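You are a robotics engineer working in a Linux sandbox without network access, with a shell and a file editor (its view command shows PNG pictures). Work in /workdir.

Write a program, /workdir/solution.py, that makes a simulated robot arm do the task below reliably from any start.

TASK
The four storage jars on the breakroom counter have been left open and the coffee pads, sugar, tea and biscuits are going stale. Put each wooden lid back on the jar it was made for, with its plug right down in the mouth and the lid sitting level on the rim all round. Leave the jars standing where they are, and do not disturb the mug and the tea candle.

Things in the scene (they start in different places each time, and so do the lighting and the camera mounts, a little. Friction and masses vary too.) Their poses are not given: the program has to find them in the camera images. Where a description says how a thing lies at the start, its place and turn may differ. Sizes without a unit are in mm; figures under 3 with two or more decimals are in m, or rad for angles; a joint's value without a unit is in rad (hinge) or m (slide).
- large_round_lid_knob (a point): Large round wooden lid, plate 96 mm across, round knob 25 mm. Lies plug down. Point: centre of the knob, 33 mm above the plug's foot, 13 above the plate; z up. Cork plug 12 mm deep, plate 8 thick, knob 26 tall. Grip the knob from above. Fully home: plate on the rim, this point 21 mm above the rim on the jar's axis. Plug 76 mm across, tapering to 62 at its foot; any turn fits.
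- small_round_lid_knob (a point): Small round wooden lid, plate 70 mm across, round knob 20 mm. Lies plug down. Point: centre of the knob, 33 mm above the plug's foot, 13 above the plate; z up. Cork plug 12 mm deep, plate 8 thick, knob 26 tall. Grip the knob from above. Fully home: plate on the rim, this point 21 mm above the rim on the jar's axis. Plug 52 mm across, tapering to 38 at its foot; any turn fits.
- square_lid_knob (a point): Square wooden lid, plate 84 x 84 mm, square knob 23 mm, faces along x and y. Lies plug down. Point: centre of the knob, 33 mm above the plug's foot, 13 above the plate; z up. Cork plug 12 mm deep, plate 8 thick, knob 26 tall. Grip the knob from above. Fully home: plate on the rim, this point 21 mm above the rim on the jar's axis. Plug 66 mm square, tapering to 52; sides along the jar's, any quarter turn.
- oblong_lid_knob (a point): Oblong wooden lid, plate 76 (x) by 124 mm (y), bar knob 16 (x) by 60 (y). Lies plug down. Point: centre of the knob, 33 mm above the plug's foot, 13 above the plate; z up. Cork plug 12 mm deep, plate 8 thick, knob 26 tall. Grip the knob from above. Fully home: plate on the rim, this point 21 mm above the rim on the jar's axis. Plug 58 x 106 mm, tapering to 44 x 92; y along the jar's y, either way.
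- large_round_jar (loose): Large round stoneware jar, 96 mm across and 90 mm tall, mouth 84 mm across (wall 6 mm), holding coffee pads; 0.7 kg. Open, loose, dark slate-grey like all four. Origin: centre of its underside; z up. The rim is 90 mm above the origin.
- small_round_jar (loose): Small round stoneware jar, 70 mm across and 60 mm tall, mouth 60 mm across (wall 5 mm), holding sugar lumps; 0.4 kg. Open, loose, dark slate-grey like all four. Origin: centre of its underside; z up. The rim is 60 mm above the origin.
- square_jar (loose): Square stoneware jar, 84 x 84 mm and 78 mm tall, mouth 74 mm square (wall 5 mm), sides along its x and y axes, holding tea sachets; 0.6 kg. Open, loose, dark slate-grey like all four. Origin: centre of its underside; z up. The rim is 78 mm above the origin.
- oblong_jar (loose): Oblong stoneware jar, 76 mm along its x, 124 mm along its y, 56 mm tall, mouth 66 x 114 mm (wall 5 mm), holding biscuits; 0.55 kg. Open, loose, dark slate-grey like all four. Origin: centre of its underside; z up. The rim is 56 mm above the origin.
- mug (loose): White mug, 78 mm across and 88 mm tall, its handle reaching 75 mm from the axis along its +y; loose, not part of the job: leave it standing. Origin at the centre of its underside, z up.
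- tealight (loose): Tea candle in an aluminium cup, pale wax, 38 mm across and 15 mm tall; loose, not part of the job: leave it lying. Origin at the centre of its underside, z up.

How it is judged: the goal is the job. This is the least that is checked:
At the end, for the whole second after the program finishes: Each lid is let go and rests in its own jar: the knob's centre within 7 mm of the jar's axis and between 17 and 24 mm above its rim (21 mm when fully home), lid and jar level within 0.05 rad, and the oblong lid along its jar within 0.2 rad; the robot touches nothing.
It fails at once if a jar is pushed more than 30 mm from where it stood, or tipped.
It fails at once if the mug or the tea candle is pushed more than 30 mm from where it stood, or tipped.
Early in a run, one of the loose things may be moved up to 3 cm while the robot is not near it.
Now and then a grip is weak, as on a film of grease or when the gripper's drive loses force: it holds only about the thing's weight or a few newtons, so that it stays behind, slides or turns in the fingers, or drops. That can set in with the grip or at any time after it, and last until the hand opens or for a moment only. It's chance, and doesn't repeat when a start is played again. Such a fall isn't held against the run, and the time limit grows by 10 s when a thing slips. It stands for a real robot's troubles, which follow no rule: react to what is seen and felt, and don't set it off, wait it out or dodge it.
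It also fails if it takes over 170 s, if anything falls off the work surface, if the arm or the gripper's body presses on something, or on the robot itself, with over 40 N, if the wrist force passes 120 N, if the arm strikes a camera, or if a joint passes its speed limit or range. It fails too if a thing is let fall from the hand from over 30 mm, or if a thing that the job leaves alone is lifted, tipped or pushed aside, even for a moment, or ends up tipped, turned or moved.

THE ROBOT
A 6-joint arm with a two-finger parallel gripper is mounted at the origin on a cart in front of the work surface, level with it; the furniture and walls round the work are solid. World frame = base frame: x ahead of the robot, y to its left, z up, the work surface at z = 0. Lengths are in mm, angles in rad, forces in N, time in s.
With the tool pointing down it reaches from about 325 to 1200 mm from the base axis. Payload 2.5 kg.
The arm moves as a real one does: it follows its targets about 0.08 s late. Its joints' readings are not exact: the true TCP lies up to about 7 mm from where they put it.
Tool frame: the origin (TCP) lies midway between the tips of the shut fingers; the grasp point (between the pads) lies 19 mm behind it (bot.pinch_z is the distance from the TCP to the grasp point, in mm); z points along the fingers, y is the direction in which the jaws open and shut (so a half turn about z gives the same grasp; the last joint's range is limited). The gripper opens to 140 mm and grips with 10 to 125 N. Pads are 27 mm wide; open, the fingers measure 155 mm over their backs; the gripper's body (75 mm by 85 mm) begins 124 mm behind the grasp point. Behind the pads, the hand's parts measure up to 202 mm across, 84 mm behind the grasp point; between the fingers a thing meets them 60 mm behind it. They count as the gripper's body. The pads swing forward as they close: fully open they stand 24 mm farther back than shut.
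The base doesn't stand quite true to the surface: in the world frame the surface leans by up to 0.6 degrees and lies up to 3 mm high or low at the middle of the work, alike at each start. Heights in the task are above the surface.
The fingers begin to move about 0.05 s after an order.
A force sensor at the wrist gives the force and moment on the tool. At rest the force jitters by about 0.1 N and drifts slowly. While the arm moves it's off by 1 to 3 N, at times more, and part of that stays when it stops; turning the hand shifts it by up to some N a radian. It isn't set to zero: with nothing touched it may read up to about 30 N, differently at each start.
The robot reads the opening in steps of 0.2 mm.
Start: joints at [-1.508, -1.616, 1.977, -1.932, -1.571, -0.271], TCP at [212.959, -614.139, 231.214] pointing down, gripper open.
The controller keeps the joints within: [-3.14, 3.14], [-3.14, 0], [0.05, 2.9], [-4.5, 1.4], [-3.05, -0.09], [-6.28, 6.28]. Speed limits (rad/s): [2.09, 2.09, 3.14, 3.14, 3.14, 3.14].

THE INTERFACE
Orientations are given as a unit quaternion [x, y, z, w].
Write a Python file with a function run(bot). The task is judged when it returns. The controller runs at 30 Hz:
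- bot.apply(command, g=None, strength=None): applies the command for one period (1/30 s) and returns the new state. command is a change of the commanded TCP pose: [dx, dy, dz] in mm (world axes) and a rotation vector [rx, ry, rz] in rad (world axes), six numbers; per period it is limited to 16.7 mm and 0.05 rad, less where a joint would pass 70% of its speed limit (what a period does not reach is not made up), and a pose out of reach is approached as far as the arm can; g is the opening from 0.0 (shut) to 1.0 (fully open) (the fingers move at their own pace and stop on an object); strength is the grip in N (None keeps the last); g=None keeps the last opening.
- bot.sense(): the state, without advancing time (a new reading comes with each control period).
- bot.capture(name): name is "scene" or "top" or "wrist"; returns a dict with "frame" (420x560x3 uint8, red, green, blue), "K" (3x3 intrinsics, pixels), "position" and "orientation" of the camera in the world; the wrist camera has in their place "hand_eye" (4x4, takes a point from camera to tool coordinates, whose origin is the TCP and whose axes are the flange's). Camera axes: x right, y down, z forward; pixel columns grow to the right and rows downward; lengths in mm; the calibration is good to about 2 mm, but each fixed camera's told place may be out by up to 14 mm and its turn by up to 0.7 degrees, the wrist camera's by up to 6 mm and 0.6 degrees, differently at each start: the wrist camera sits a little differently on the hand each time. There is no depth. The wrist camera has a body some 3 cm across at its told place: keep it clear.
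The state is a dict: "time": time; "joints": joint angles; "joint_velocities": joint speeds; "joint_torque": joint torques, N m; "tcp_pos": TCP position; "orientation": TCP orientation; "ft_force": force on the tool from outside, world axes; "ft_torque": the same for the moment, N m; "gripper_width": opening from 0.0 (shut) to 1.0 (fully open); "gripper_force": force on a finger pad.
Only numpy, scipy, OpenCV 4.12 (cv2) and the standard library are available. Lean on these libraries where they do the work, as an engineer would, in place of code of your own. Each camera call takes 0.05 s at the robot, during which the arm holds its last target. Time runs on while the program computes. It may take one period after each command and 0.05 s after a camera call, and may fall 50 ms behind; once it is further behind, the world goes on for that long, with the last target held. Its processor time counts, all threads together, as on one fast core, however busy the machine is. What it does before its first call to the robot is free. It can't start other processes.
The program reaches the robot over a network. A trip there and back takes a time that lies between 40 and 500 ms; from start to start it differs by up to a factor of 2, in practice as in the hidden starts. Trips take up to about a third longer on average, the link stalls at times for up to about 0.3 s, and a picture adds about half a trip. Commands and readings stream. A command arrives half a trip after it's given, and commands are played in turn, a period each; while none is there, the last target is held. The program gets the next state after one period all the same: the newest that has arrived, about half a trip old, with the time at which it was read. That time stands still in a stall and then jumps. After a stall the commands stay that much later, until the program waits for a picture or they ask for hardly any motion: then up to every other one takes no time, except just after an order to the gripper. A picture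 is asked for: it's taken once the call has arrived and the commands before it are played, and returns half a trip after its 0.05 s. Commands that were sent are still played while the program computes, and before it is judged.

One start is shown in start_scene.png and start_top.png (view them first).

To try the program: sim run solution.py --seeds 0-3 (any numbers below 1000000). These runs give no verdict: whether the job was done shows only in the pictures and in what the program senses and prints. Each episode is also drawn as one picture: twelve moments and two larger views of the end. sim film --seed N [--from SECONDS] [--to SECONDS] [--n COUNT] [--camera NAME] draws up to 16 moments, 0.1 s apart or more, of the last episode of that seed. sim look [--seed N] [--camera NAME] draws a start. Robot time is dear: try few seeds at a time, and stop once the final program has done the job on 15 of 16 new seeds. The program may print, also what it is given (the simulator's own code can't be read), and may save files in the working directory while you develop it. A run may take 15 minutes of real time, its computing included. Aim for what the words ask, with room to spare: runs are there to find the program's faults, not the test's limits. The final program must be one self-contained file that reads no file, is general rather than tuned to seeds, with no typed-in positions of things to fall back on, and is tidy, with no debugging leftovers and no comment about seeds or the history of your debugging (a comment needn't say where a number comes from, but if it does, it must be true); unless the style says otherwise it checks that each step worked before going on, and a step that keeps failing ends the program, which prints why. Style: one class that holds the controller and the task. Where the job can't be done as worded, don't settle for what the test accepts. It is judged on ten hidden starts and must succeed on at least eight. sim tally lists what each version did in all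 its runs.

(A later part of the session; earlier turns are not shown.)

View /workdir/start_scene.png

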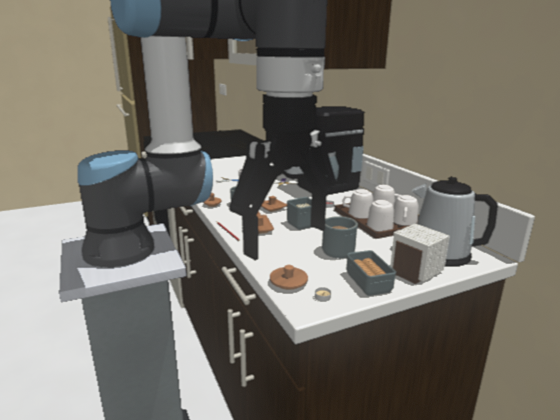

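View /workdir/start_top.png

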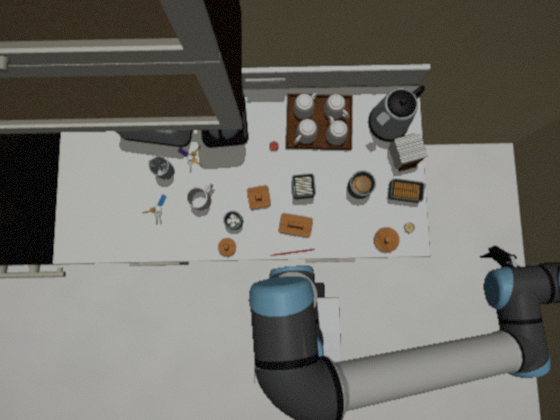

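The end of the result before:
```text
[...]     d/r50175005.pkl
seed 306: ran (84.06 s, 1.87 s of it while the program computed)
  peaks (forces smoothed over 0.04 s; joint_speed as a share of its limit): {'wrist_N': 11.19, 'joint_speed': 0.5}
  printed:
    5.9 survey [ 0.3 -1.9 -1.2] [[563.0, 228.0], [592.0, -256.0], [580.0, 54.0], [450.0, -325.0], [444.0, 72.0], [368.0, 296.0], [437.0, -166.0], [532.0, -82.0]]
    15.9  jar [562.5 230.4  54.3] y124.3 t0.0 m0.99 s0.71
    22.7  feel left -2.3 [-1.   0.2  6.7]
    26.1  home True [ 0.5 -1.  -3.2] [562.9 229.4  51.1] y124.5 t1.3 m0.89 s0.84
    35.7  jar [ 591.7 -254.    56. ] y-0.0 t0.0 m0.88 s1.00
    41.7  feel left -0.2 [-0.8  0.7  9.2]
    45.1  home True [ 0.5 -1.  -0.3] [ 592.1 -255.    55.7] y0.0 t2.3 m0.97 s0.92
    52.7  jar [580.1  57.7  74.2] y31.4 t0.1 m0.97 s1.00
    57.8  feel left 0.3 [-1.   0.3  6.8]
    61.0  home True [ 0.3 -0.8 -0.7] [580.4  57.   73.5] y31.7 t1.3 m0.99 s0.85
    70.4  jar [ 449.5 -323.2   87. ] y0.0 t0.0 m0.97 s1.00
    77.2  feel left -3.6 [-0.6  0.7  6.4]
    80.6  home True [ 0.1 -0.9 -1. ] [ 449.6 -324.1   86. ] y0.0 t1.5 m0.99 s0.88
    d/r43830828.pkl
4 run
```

```bash
cd /workdir; (cat solution.py hooks.py inject.py; echo "PLAN={'oblong':55,'small round':'transit','square':48,'large round':50}") > inj.py; sim run inj.py --seeds 303 | grep -vE "hold|drawn| lid True|lid: home"
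```

```text
seed 303: ran (150.71 s, 4.59 s of it while the program computed)
  peaks (forces smoothed over 0.04 s; joint_speed as a share of its limit): {'wrist_N': 9.73, 'joint_speed': 0.49}
  printed:
    6.1 survey [-4.3 -2.4  0.3] [[522.0, 291.0], [592.0, -325.0], [483.0, -437.0], [617.0, -172.0], [438.0, -103.0], [413.0, 158.0], [494.0, -209.0], [516.0, 29.0]]
    17.6  jar [520.  292.2  54.8] y120.2 t0.1 m0.79 s0.69
    18.1 INJECT oblong 55
    oblong lid: the lid slipped out of the fingers
    22.9  HUNT [520.1 292.2 137. ] [505.7 286.3  57.9] y115.6 t6.9
    29.7  jar [519.9 292.1  54.8] y120.1 t0.1 m0.78 s0.70
    37.3  feel left -2.9 [-1.2  0.   6.6]
    41.0  home True [ 0.8 -0.4 -3.9] [520.6 291.7  50.9] y120.2 t1.5 m0.98 s0.84
    47.0 INJECT small round transit
    small round lid: the lid slipped out of the fingers
    54.5  HUNT [435.9  21.8 137. ] [427.4  68.7   7.3] y0.0 t5.0
    63.4  jar [ 592.6 -325.1   56.7] y0.0 t0.0 m0.98 s1.00
    69.2  feel left 2.1 [-0.7  0.1  6.3]
    72.8  home True [ 0.4 -0.5 -0.8] [ 593.  -325.6   55.9] y0.0 t1.7 m0.99 s0.91
    80.6  jar [ 483.2 -436.8   75.5] y86.1 t0.1 m0.97 s1.00
    81.2 INJECT square 48
    square lid: the lid slipped out of the fingers
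    86.8  HUNT [ 483.2 -437.6  141. ] [ 466.1 -436.3   82.4] y18.3 t15.8
    square lid: the lid slipped out of the fingers
    98.7  HUNT [ 466.1 -436.3   82.4] [ 464.5 -438.5   82.5] y21.4 t15.3
    106.1  jar [ 483.3 -436.6   75.5] y86.2 t0.0 m0.96 s1.00
    111.8  feel left 0.9 [-0.3  0.2  5.2]
    115.3  home True [ 0.2 -0.5  0.4] [ 483.5 -437.    75.9] y86.3 t1.3 m0.99 s0.86
    124.5  jar [ 616.8 -171.9   87.2] y-0.0 t0.0 m0.96 s1.00
    125.0 INJECT large round 50
    large round lid: the lid slipped out of the fingers
    129.7  HUNT [ 617.5 -171.7  159. ] [ 600.  -174.    94.8] y2.1 t21.3
    137.2  jar [ 616.7 -172.    87.2] y-0.0 t0.0 m0.94 s0.91
    144.0  feel left 2.3 [0.7 0.4 5.2]
    147.4  home True [-0.4 -0.4 -1.4] [ 616.3 -172.4   85.8] y0.0 t1.4 m0.99 s0.89
    d/i224860.pkl
1 run
```

```bash
cd /workdir; md5sum solution.py; sim run solution.py --seeds 400-407
```

```text
a252e2c0d8a689762144cb0c9e72c837  solution.py
seed 400: ran (95.7 s, 1.73 s of it while the program computed)
  peaks (forces smoothed over 0.04 s; joint_speed as a share of its limit): {'wrist_N': 12.22, 'joint_speed': 0.43}
  printed:
    oblong lid: home at 30 s, 0.5 mm off the axis, -0.2 mm from the rim
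    small round lid: home at 52 s, 0.6 mm off the axis, +0.1 mm from the rim
    square lid: home at 70 s, 0.2 mm off the axis, -0.2 mm from the rim
    large round lid: home at 92 s, 0.5 mm off the axis, -0.6 mm from the rim
seed 401: ran (87.96 s, 1.9 s of it while the program computed)
  peaks (forces smoothed over 0.04 s; joint_speed as a share of its limit): {'wrist_N': 13.38, 'joint_speed': 0.46}
  printed:
    oblong lid: home at 25 s, 0.1 mm off the axis, -0.4 mm from the rim
    small round lid: the lid slipped out of the fingers
    small round lid: home at 51 s, 0.7 mm off the axis, -0.3 mm from the rim
    square lid: home at 67 s, 0.6 mm off the axis, +0.1 mm from the rim
    large round lid: home at 84 s, 0.6 mm off the axis, -0.5 mm from the rim
seed 402: ran (101.41 s, 1.93 s of it while the program computed)
  peaks (forces smoothed over 0.04 s; joint_speed as a share of its limit): {'wrist_N': 12.74, 'joint_speed': 0.55}
  printed:
    oblong lid: home at 31 s, 0.6 mm off the axis, -1.3 mm from the rim
    small round lid: home at 55 s, 1.2 mm off the axis, +0.3 mm from the rim
    square lid: home at 74 s, 0.4 mm off the axis, -0.4 mm from the rim
    large round lid: home at 97 s, 0.6 mm off the axis, -0.7 mm from the rim
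seed 403: ran (96.41 s, 1.88 s of it while the program computed)
  peaks (forces smoothed over 0.04 s; joint_speed as a share of its limit): {'wrist_N': 13.28, 'joint_speed': 0.55}
  printed:
    oblong lid: home at 32 s, 0.8 mm off the axis, +0.0 mm from the rim
    small round lid: home at 52 s, 0.9 mm off the axis, -0.8 mm from the rim
    square lid: home at 71 s, 0.6 mm off the axis, -0.4 mm from the rim
    large round lid: home at 93 s, 0.7 mm off the axis, -1.1 mm from the rim
seed 404: ran (86.74 s, 1.58 s of it while the program computed)
  peaks (forces smoothed over 0.04 s; joint_speed as a share of its limit): {'wrist_N': 13.13, 'joint_speed': 0.53}
  printed:
    oblong lid: home at 26 s, 0.6 mm off the axis, -0.6 mm from the rim
    small round lid: home at 44 s, 0.7 mm off the axis, -0.4 mm from the rim
    square lid: home at 65 s, 0.6 mm off the axis, -0.3 mm from the rim
    large round lid: home at 83 s, 0.5 mm off the axis, -0.7 mm from the rim
seed 405: ran (76.26 s, 1.86 s of it while the program computed)
  peaks (forces smoothed over 0.04 s; joint_speed as a share of its limit): {'wrist_N': 11.46, 'joint_speed': 0.37}
  printed:
    oblong lid: home at 26 s, 0.4 mm off the axis, -0.1 mm from the rim
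    small round lid: home at 42 s, 0.4 mm off the axis, -0.3 mm from the rim
    square lid: home at 57 s, 1.0 mm off the axis, +0.3 mm from the rim
    large round lid: home at 73 s, 0.7 mm off the axis, -0.3 mm from the rim
seed 406: ran (92.99 s, 1.72 s of it while the program computed)
  peaks (forces smoothed over 0.04 s; joint_speed as a share of its limit): {'wrist_N': 11.88, 'joint_speed': 0.41}
  printed:
    oblong lid: home at 25 s, 1.0 mm off the axis, -0.0 mm from the rim
    small round lid: home at 44 s, 0.7 mm off the axis, -0.8 mm from the rim
    square lid: the lid slipped out of the fingers
    square lid: home at 69 s, 0.6 mm off the axis, -0.2 mm from the rim
    large round lid: home at 89 s, 0.7 mm off the axis, -1.0 mm from the rim
seed 407: ran (85.08 s, 1.66 s of it while the program computed)
  peaks (forces smoothed over 0.04 s; joint_speed as a share of its limit): {'wrist_N': 11.8, 'joint_speed': 0.58}
  printed:
    oblong lid: home at 27 s, 0.8 mm off the axis, +0.2 mm from the rim
    small round lid: home at 45 s, 0.8 mm off the axis, -0.6 mm from the rim
    square lid: home at 63 s, 0.4 mm off the axis, -0.4 mm from the rim
    large round lid: home at 81 s, 0.6 mm off the axis, -1.0 mm from the rim
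seed 400 drawn, picture: /workdir/pics/film_71_400.png
seed 401 drawn, picture: /workdir/pics/film_71_401.png
seed 402 drawn, picture: /workdir/pics/film_71_402.png
seed 403 drawn, picture: /workdir/pics/film_71_403.png
seed 404 drawn, picture: /workdir/pics/film_71_404.png
seed 405 drawn, picture: /workdir/pics/film_71_405.png
seed 406 drawn, picture: /workdir/pics/film_71_406.png
seed 407 drawn, picture: /workdir/pics/film_71_407.png
8 run
```

```bash
cd /workdir; sim run solution.py --seeds 408-415; sim tally | tail -4; python3 -c "
import cv2,glob,numpy as np
I=[]
for s in range(400,416):
    f=glob.glob(f'pics/film_*_{s}.png')
    if not f: continue
    im=np.ascontiguousarray(cv2.imread(f[-1])[675:975,:600]); cv2.putText(im,str(s),(270,290),0,.8,(0,0,255),2); I.append(im)
while len(I)%3: I.append(I[0]*0)
cv2.imwrite('d/z.png',np.vstack([np.hstack(I[i:i+3]) for i in range(0,len(I),3)]))"
```

View /workdir/d/z.png

```text
seed 408: ran (94.67 s, 1.8 s of it while the program computed)
  peaks (forces smoothed over 0.04 s; joint_speed as a share of its limit): {'wrist_N': 13.72, 'joint_speed': 0.46}
  printed:
    oblong lid: home at 30 s, 0.6 mm off the axis, -0.4 mm from the rim
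    small round lid: home at 51 s, 0.6 mm off the axis, -0.5 mm from the rim
    square lid: home at 70 s, 0.4 mm off the axis, -0.5 mm from the rim
    large round lid: home at 91 s, 0.4 mm off the axis, -1.0 mm from the rim
seed 409: ran (96.13 s, 1.79 s of it while the program computed)
  peaks (forces smoothed over 0.04 s; joint_speed as a share of its limit): {'wrist_N': 12.15, 'joint_speed': 0.43}
  printed:
    oblong lid: home at 30 s, 0.7 mm off the axis, -0.1 mm from the rim
    small round lid: home at 51 s, 1.0 mm off the axis, -0.1 mm from the rim
    square lid: home at 70 s, 0.6 mm off the axis, -0.0 mm from the rim
    large round lid: home at 92 s, 0.7 mm off the axis, -0.8 mm from the rim
seed 410: ran (90.89 s, 1.78 s of it while the program computed)
  peaks (forces smoothed over 0.04 s; joint_speed as a share of its limit): {'wrist_N': 13.43, 'joint_speed': 0.38}
  printed:
    oblong lid: home at 28 s, 1.0 mm off the axis, +0.2 mm from the rim
    small round lid: home at 49 s, 1.5 mm off the axis, +1.5 mm from the rim
    square lid: home at 68 s, 1.0 mm off the axis, -0.5 mm from the rim
    large round lid: home at 88 s, 1.0 mm off the axis, -0.4 mm from the rim
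seed 411: ran (87.58 s, 1.72 s of it while the program computed)
  peaks (forces smoothed over 0.04 s; joint_speed as a share of its limit): {'wrist_N': 13.07, 'joint_speed': 0.47}
  printed:
    oblong lid: home at 29 s, 0.9 mm off the axis, -0.2 mm from the rim
    small round lid: home at 49 s, 0.4 mm off the axis, -0.1 mm from the rim
    square lid: home at 66 s, 0.6 mm off the axis, +0.1 mm from the rim
    large round lid: home at 84 s, 0.7 mm off the axis, -0.1 mm from the rim
seed 412: ran (117.67 s, 1.78 s of it while the program computed)
  peaks (forces smoothed over 0.04 s; joint_speed as a share of its limit): {'wrist_N': 12.53, 'joint_speed': 0.49}
  printed:
    oblong lid: home at 32 s, 0.5 mm off the axis, -0.4 mm from the rim
    small round lid: home at 53 s, 0.7 mm off the axis, -0.0 mm from the rim
    square lid: home at 72 s, 0.5 mm off the axis, -0.5 mm from the rim
    large round lid: the lid slipped out of the fingers
    large round lid: the lid slipped out of the fingers
    large round lid: home at 114 s, 0.5 mm off the axis, -0.9 mm from the rim
seed 413: ran (78.25 s, 1.84 s of it while the program computed)
  peaks (forces smoothed over 0.04 s; joint_speed as a share of its limit): {'wrist_N': 13.4, 'joint_speed': 0.31}
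  printed:
    oblong lid: home at 25 s, 0.2 mm off the axis, -0.5 mm from the rim
    small round lid: home at 43 s, 0.6 mm off the axis, +0.3 mm from the rim
    square lid: home at 57 s, 0.4 mm off the axis, +0.0 mm from the rim
    large round lid: home at 75 s, 0.4 mm off the axis, -0.5 mm from the rim
seed 414: ran (100.64 s, 1.8 s of it while the program computed)
  peaks (forces smoothed over 0.04 s; joint_speed as a share of its limit): {'wrist_N': 12.64, 'joint_speed': 0.37}
  printed:
    oblong lid: home at 32 s, 0.8 mm off the axis, -1.0 mm from the rim
    small round lid: home at 55 s, 0.9 mm off the axis, -0.3 mm from the rim
    square lid: home at 74 s, 0.7 mm off the axis, -0.7 mm from the rim
    large round lid: home at 97 s, 0.7 mm off the axis, -1.0 mm from the rim
seed 415: ran (100.33 s, 1.76 s of it while the program computed)
  peaks (forces smoothed over 0.04 s; joint_speed as a share of its limit): {'wrist_N': 14.75, 'joint_speed': 0.42}
  printed:
    oblong lid: the lid slipped out of the fingers
    oblong lid: home at 38 s, 1.1 mm off the axis, -0.2 mm from the rim
    small round lid: home at 59 s, 0.7 mm off the axis, +0.5 mm from the rim
    square lid: home at 77 s, 0.4 mm off the axis, +0.1 mm from the rim
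    large round lid: home at 97 s, 0.7 mm off the axis, -0.6 mm from the rim
seed 408 drawn, picture: /workdir/pics/film_79_408.png
seed 409 drawn, picture: /workdir/pics/film_79_409.png
seed 410 drawn, picture: /workdir/pics/film_79_410.png
seed 411 drawn, picture: /workdir/pics/film_79_411.png
seed 412 drawn, picture: /workdir/pics/film_79_412.png
seed 413 drawn, picture: /workdir/pics/film_79_413.png
seed 414 drawn, picture: /workdir/pics/film_79_414.png
seed 415 drawn, picture: /workdir/pics/film_79_415.png
8 run
version 17, sv.py: 2 runs, on seeds 300-301; peak wrist force 2 N, highest fall 0 mm, largest shift of a thing to be left alone 0 mm
version 18, dev.py: 4 runs, on seeds 300-301,303,306; peak wrist force 12 N, highest fall 0 mm, largest shift of a thing to be left alone 0 mm
version 19, inj.py: 1 runs, on seeds 303; peak wrist force 10 N, highest fall 97 mm, largest shift of a thing to be left alone 0 mm
version 20, solution.py as it stands: 16 runs, on seeds 400-415; peak wrist force 15 N, highest fall 0 mm, largest shift of a thing to be left alone 2 mm
```

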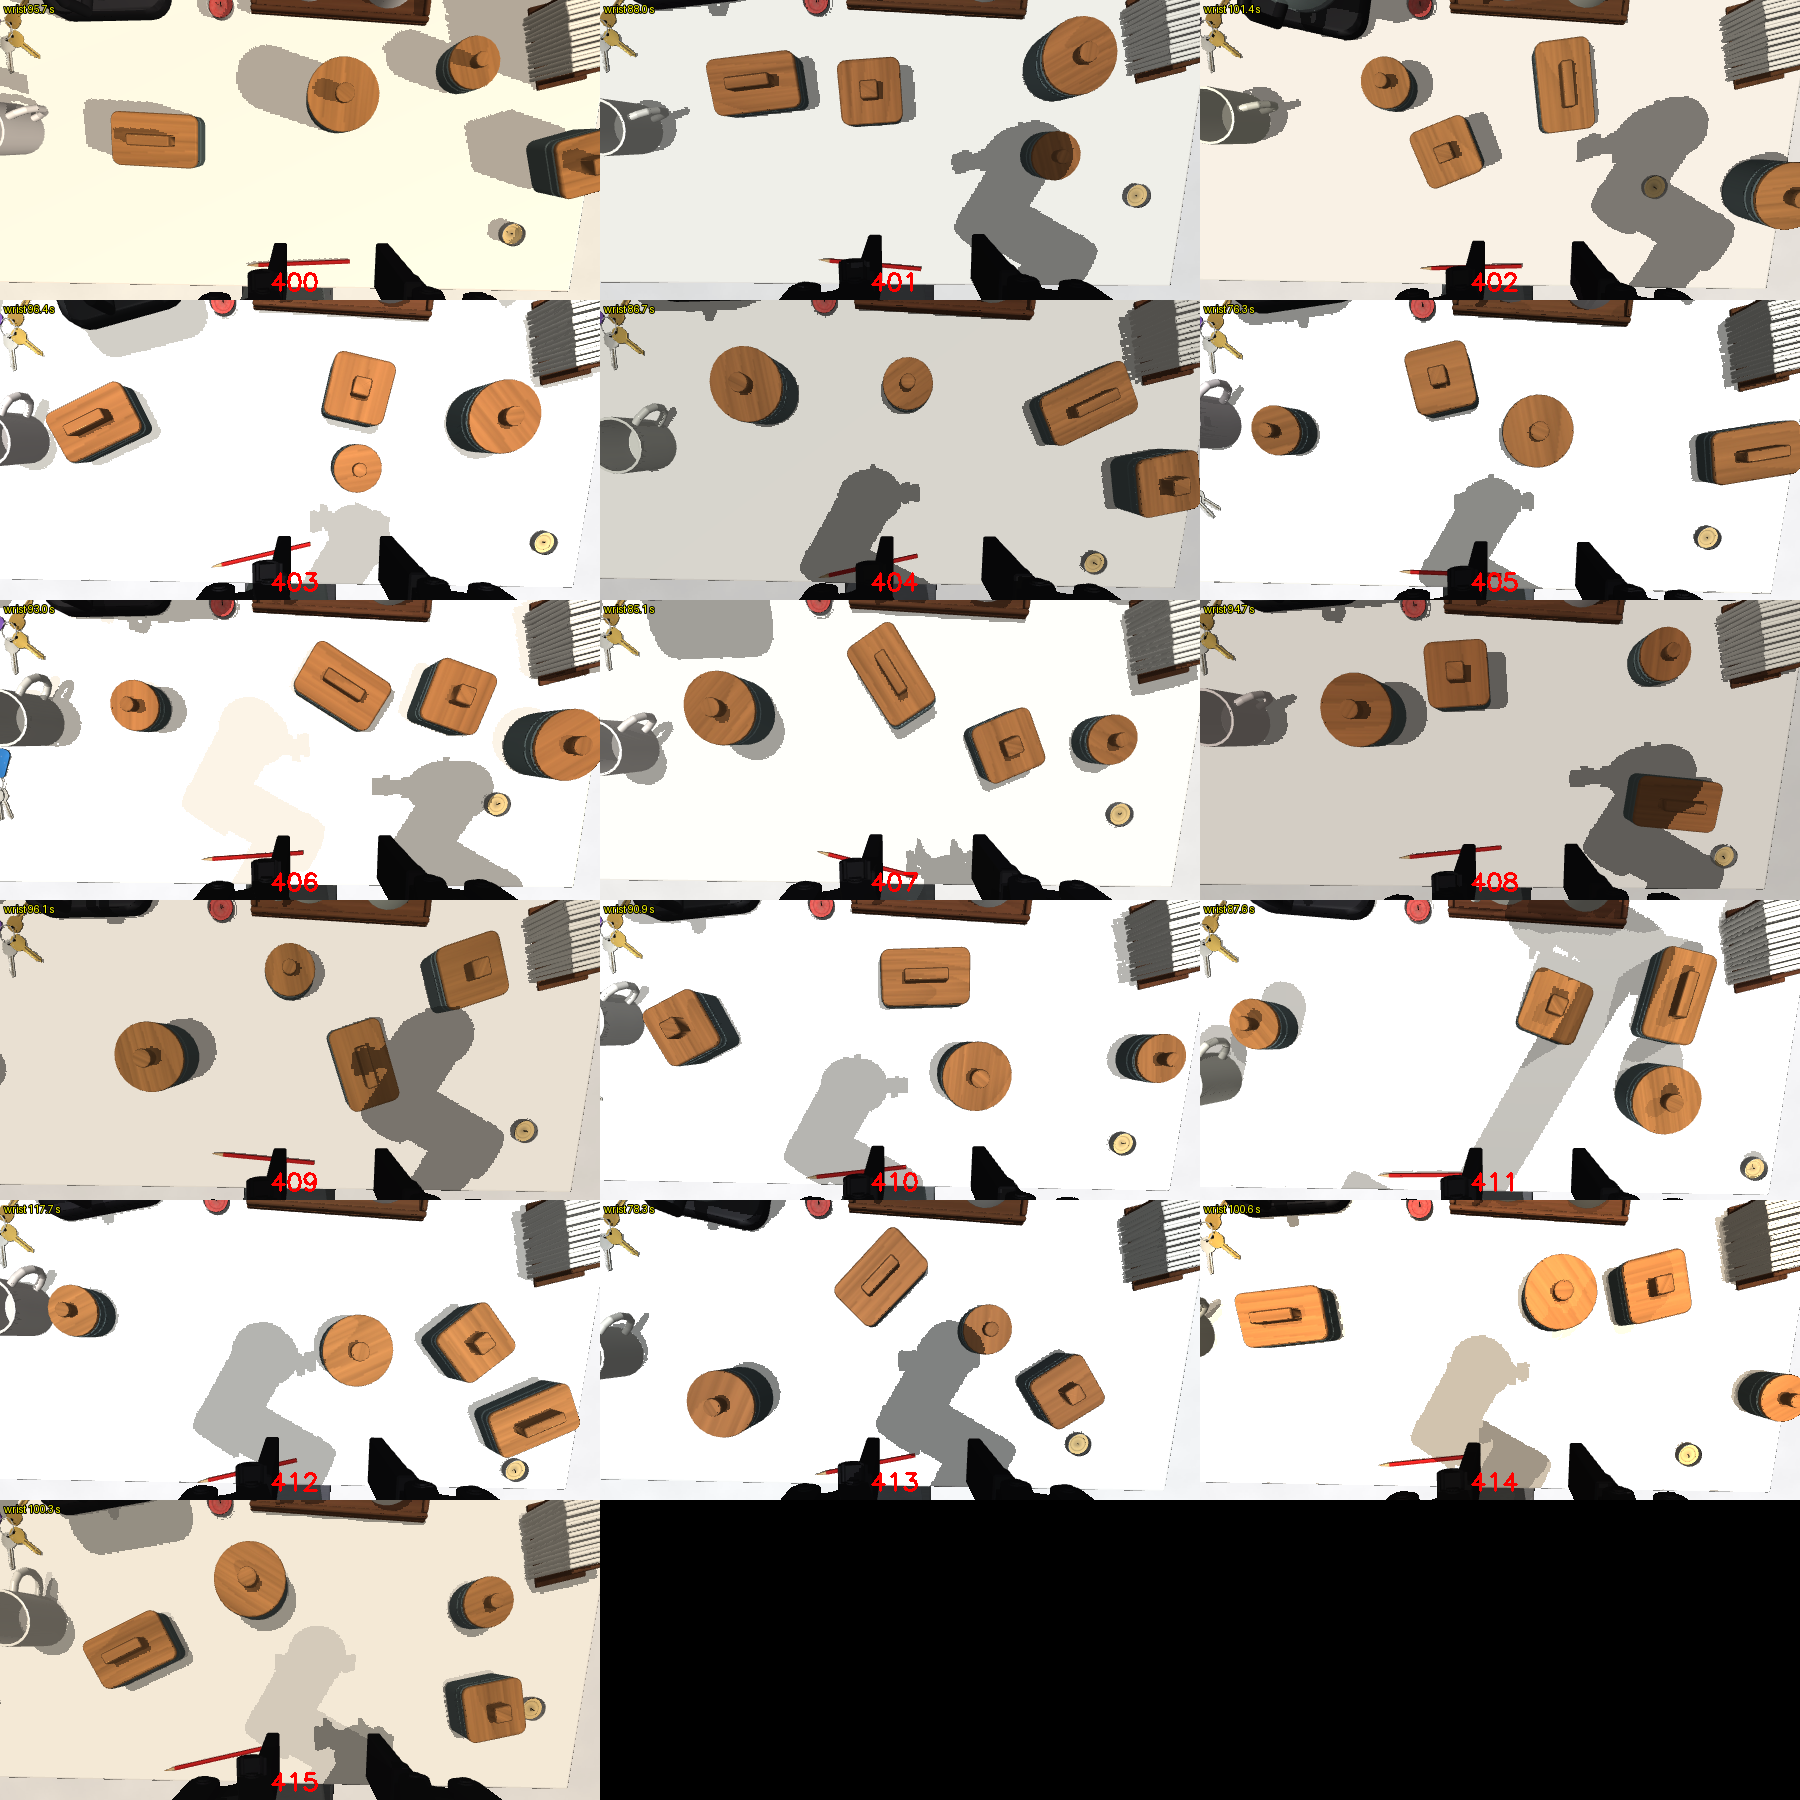

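```bash
cd /workdir; sim film --seed 412 --from 76 --to 100 --n 16 --camera wrist; sim film --seed 410 --from 38 --to 48 --n 12 --camera wrist; md5sum solution.py; sim tally | sed -n 9,16p; python3 -m pyflakes solution.py 2>&1 | head -3; grep -nE "seed|pickle|open\(" solution.py
```

```text
picture: /workdir/pics/part_0_412.png
picture: /workdir/pics/part_1_410.png
a252e2c0d8a689762144cb0c9e72c837  solution.py
version 16, one.py: 2 runs, on seeds 303,306; peak wrist force 5 N, highest fall 1 mm, largest shift of a thing to be left alone 0 mm
version 17, sv.py: 2 runs, on seeds 300-301; peak wrist force 2 N, highest fall 0 mm, largest shift of a thing to be left alone 0 mm
version 18, dev.py: 4 runs, on seeds 300-301,303,306; peak wrist force 12 N, highest fall 0 mm, largest shift of a thing to be left alone 0 mm
version 19, inj.py: 1 runs, on seeds 303; peak wrist force 10 N, highest fall 97 mm, largest shift of a thing to be left alone 0 mm
version 20, solution.py as it stands: 16 runs, on seeds 400-415; peak wrist force 15 N, highest fall 0 mm, largest shift of a thing to be left alone 2 mm
```

View /workdir/pics/part_0_412.png

View /workdir/pics/part_1_410.png

```bash
cd /workdir; md5sum solution.py; sim tally
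```

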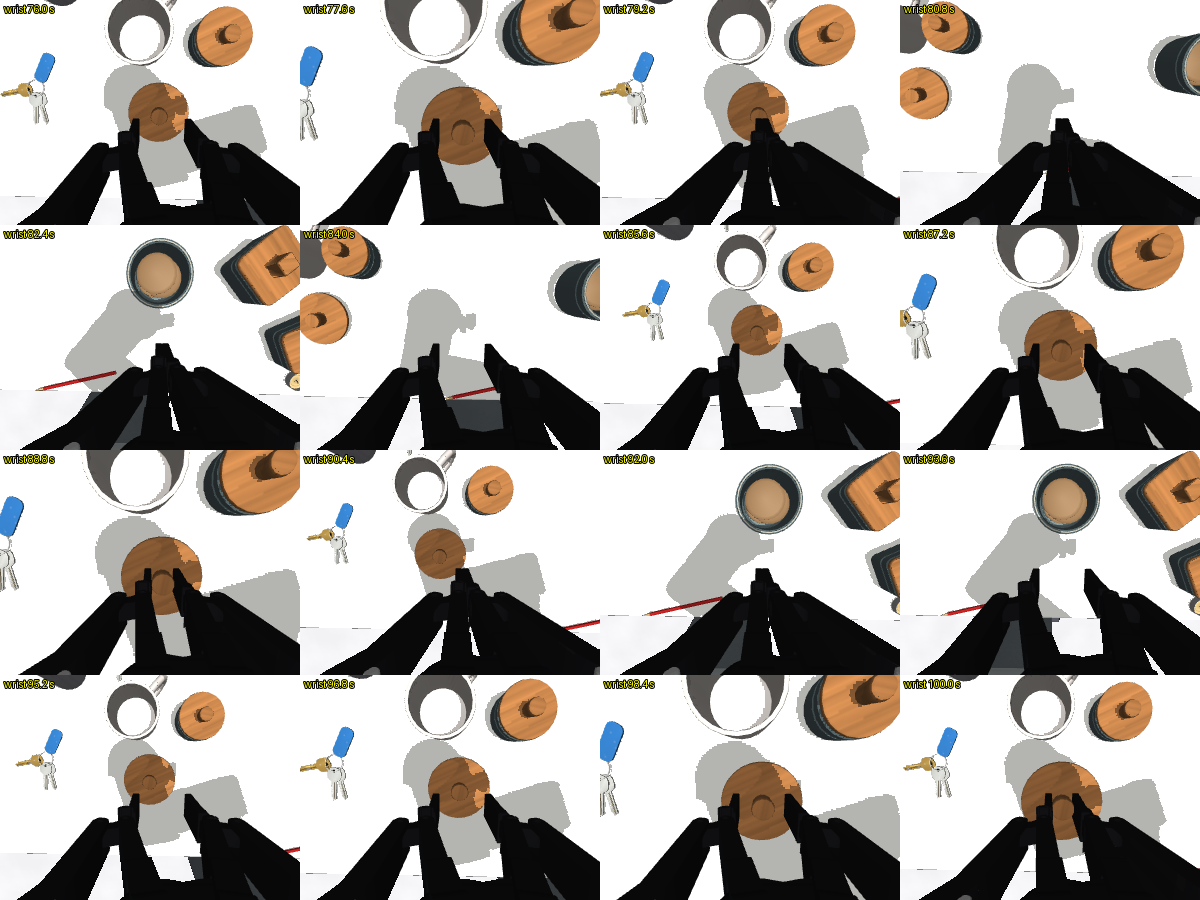

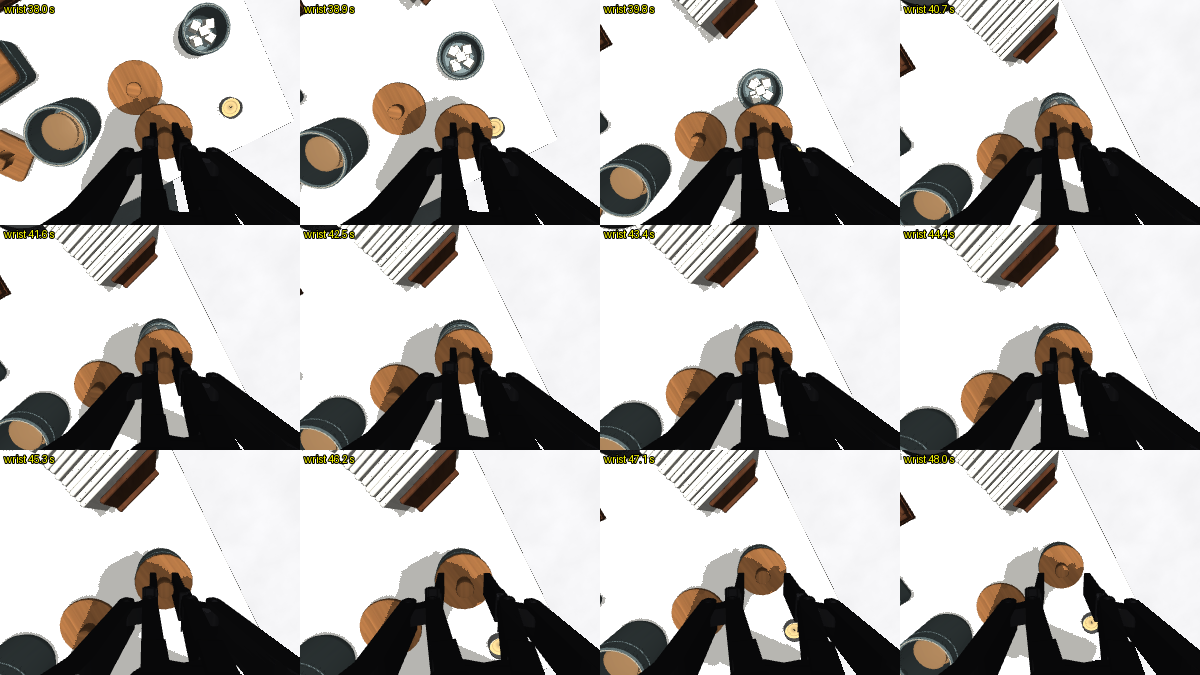

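```text
a252e2c0d8a689762144cb0c9e72c837  solution.py
versions 1-8: 17 runs
version 9, inj.py: 1 runs, on seeds 31; peak wrist force 15 N, highest fall 55 mm, largest shift of a thing to be left alone 5 mm
version 10, inj.py: 2 runs, on seeds 30,32; peak wrist force 9 N, highest fall 42 mm, largest shift of a thing to be left alone 1 mm
version 11, solution.py: 4 runs, on seeds 100-103; peak wrist force 14 N, highest fall 0 mm, largest shift of a thing to be left alone 0 mm
version 12, sv.py: 2 runs, on seeds 101,103; peak wrist force 2 N, highest fall 0 mm, largest shift of a thing to be left alone 0 mm
version 13, sv.py: 16 runs, on seeds 200-215; peak wrist force 4 N, highest fall 0 mm, largest shift of a thing to be left alone 0 mm
version 14, dev.py: 4 runs, on seeds 202,205,212,214; peak wrist force 14 N, highest fall 0 mm, largest shift of a thing to be left alone 0 mm
version 15, solution.py: 8 runs, on seeds 300-307; peak wrist force 14 N, highest fall 13 mm, largest shift of a thing to be left alone 0 mm
version 16, one.py: 2 runs, on seeds 303,306; peak wrist force 5 N, highest fall 1 mm, largest shift of a thing to be left alone 0 mm
version 17, sv.py: 2 runs, on seeds 300-301; peak wrist force 2 N, highest fall 0 mm, largest shift of a thing to be left alone 0 mm
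version 18, dev.py: 4 runs, on seeds 300-301,303,306; peak wrist force 12 N, highest fall 0 mm, largest shift of a thing to be left alone 0 mm
version 19, inj.py: 1 runs, on seeds 303; peak wrist force 10 N, highest fall 97 mm, largest shift of a thing to be left alone 0 mm
version 20, solution.py as it stands: 16 runs, on seeds 400-415; peak wrist force 15 N, highest fall 0 mm, largest shift of a thing to be left alone 2 mm
```

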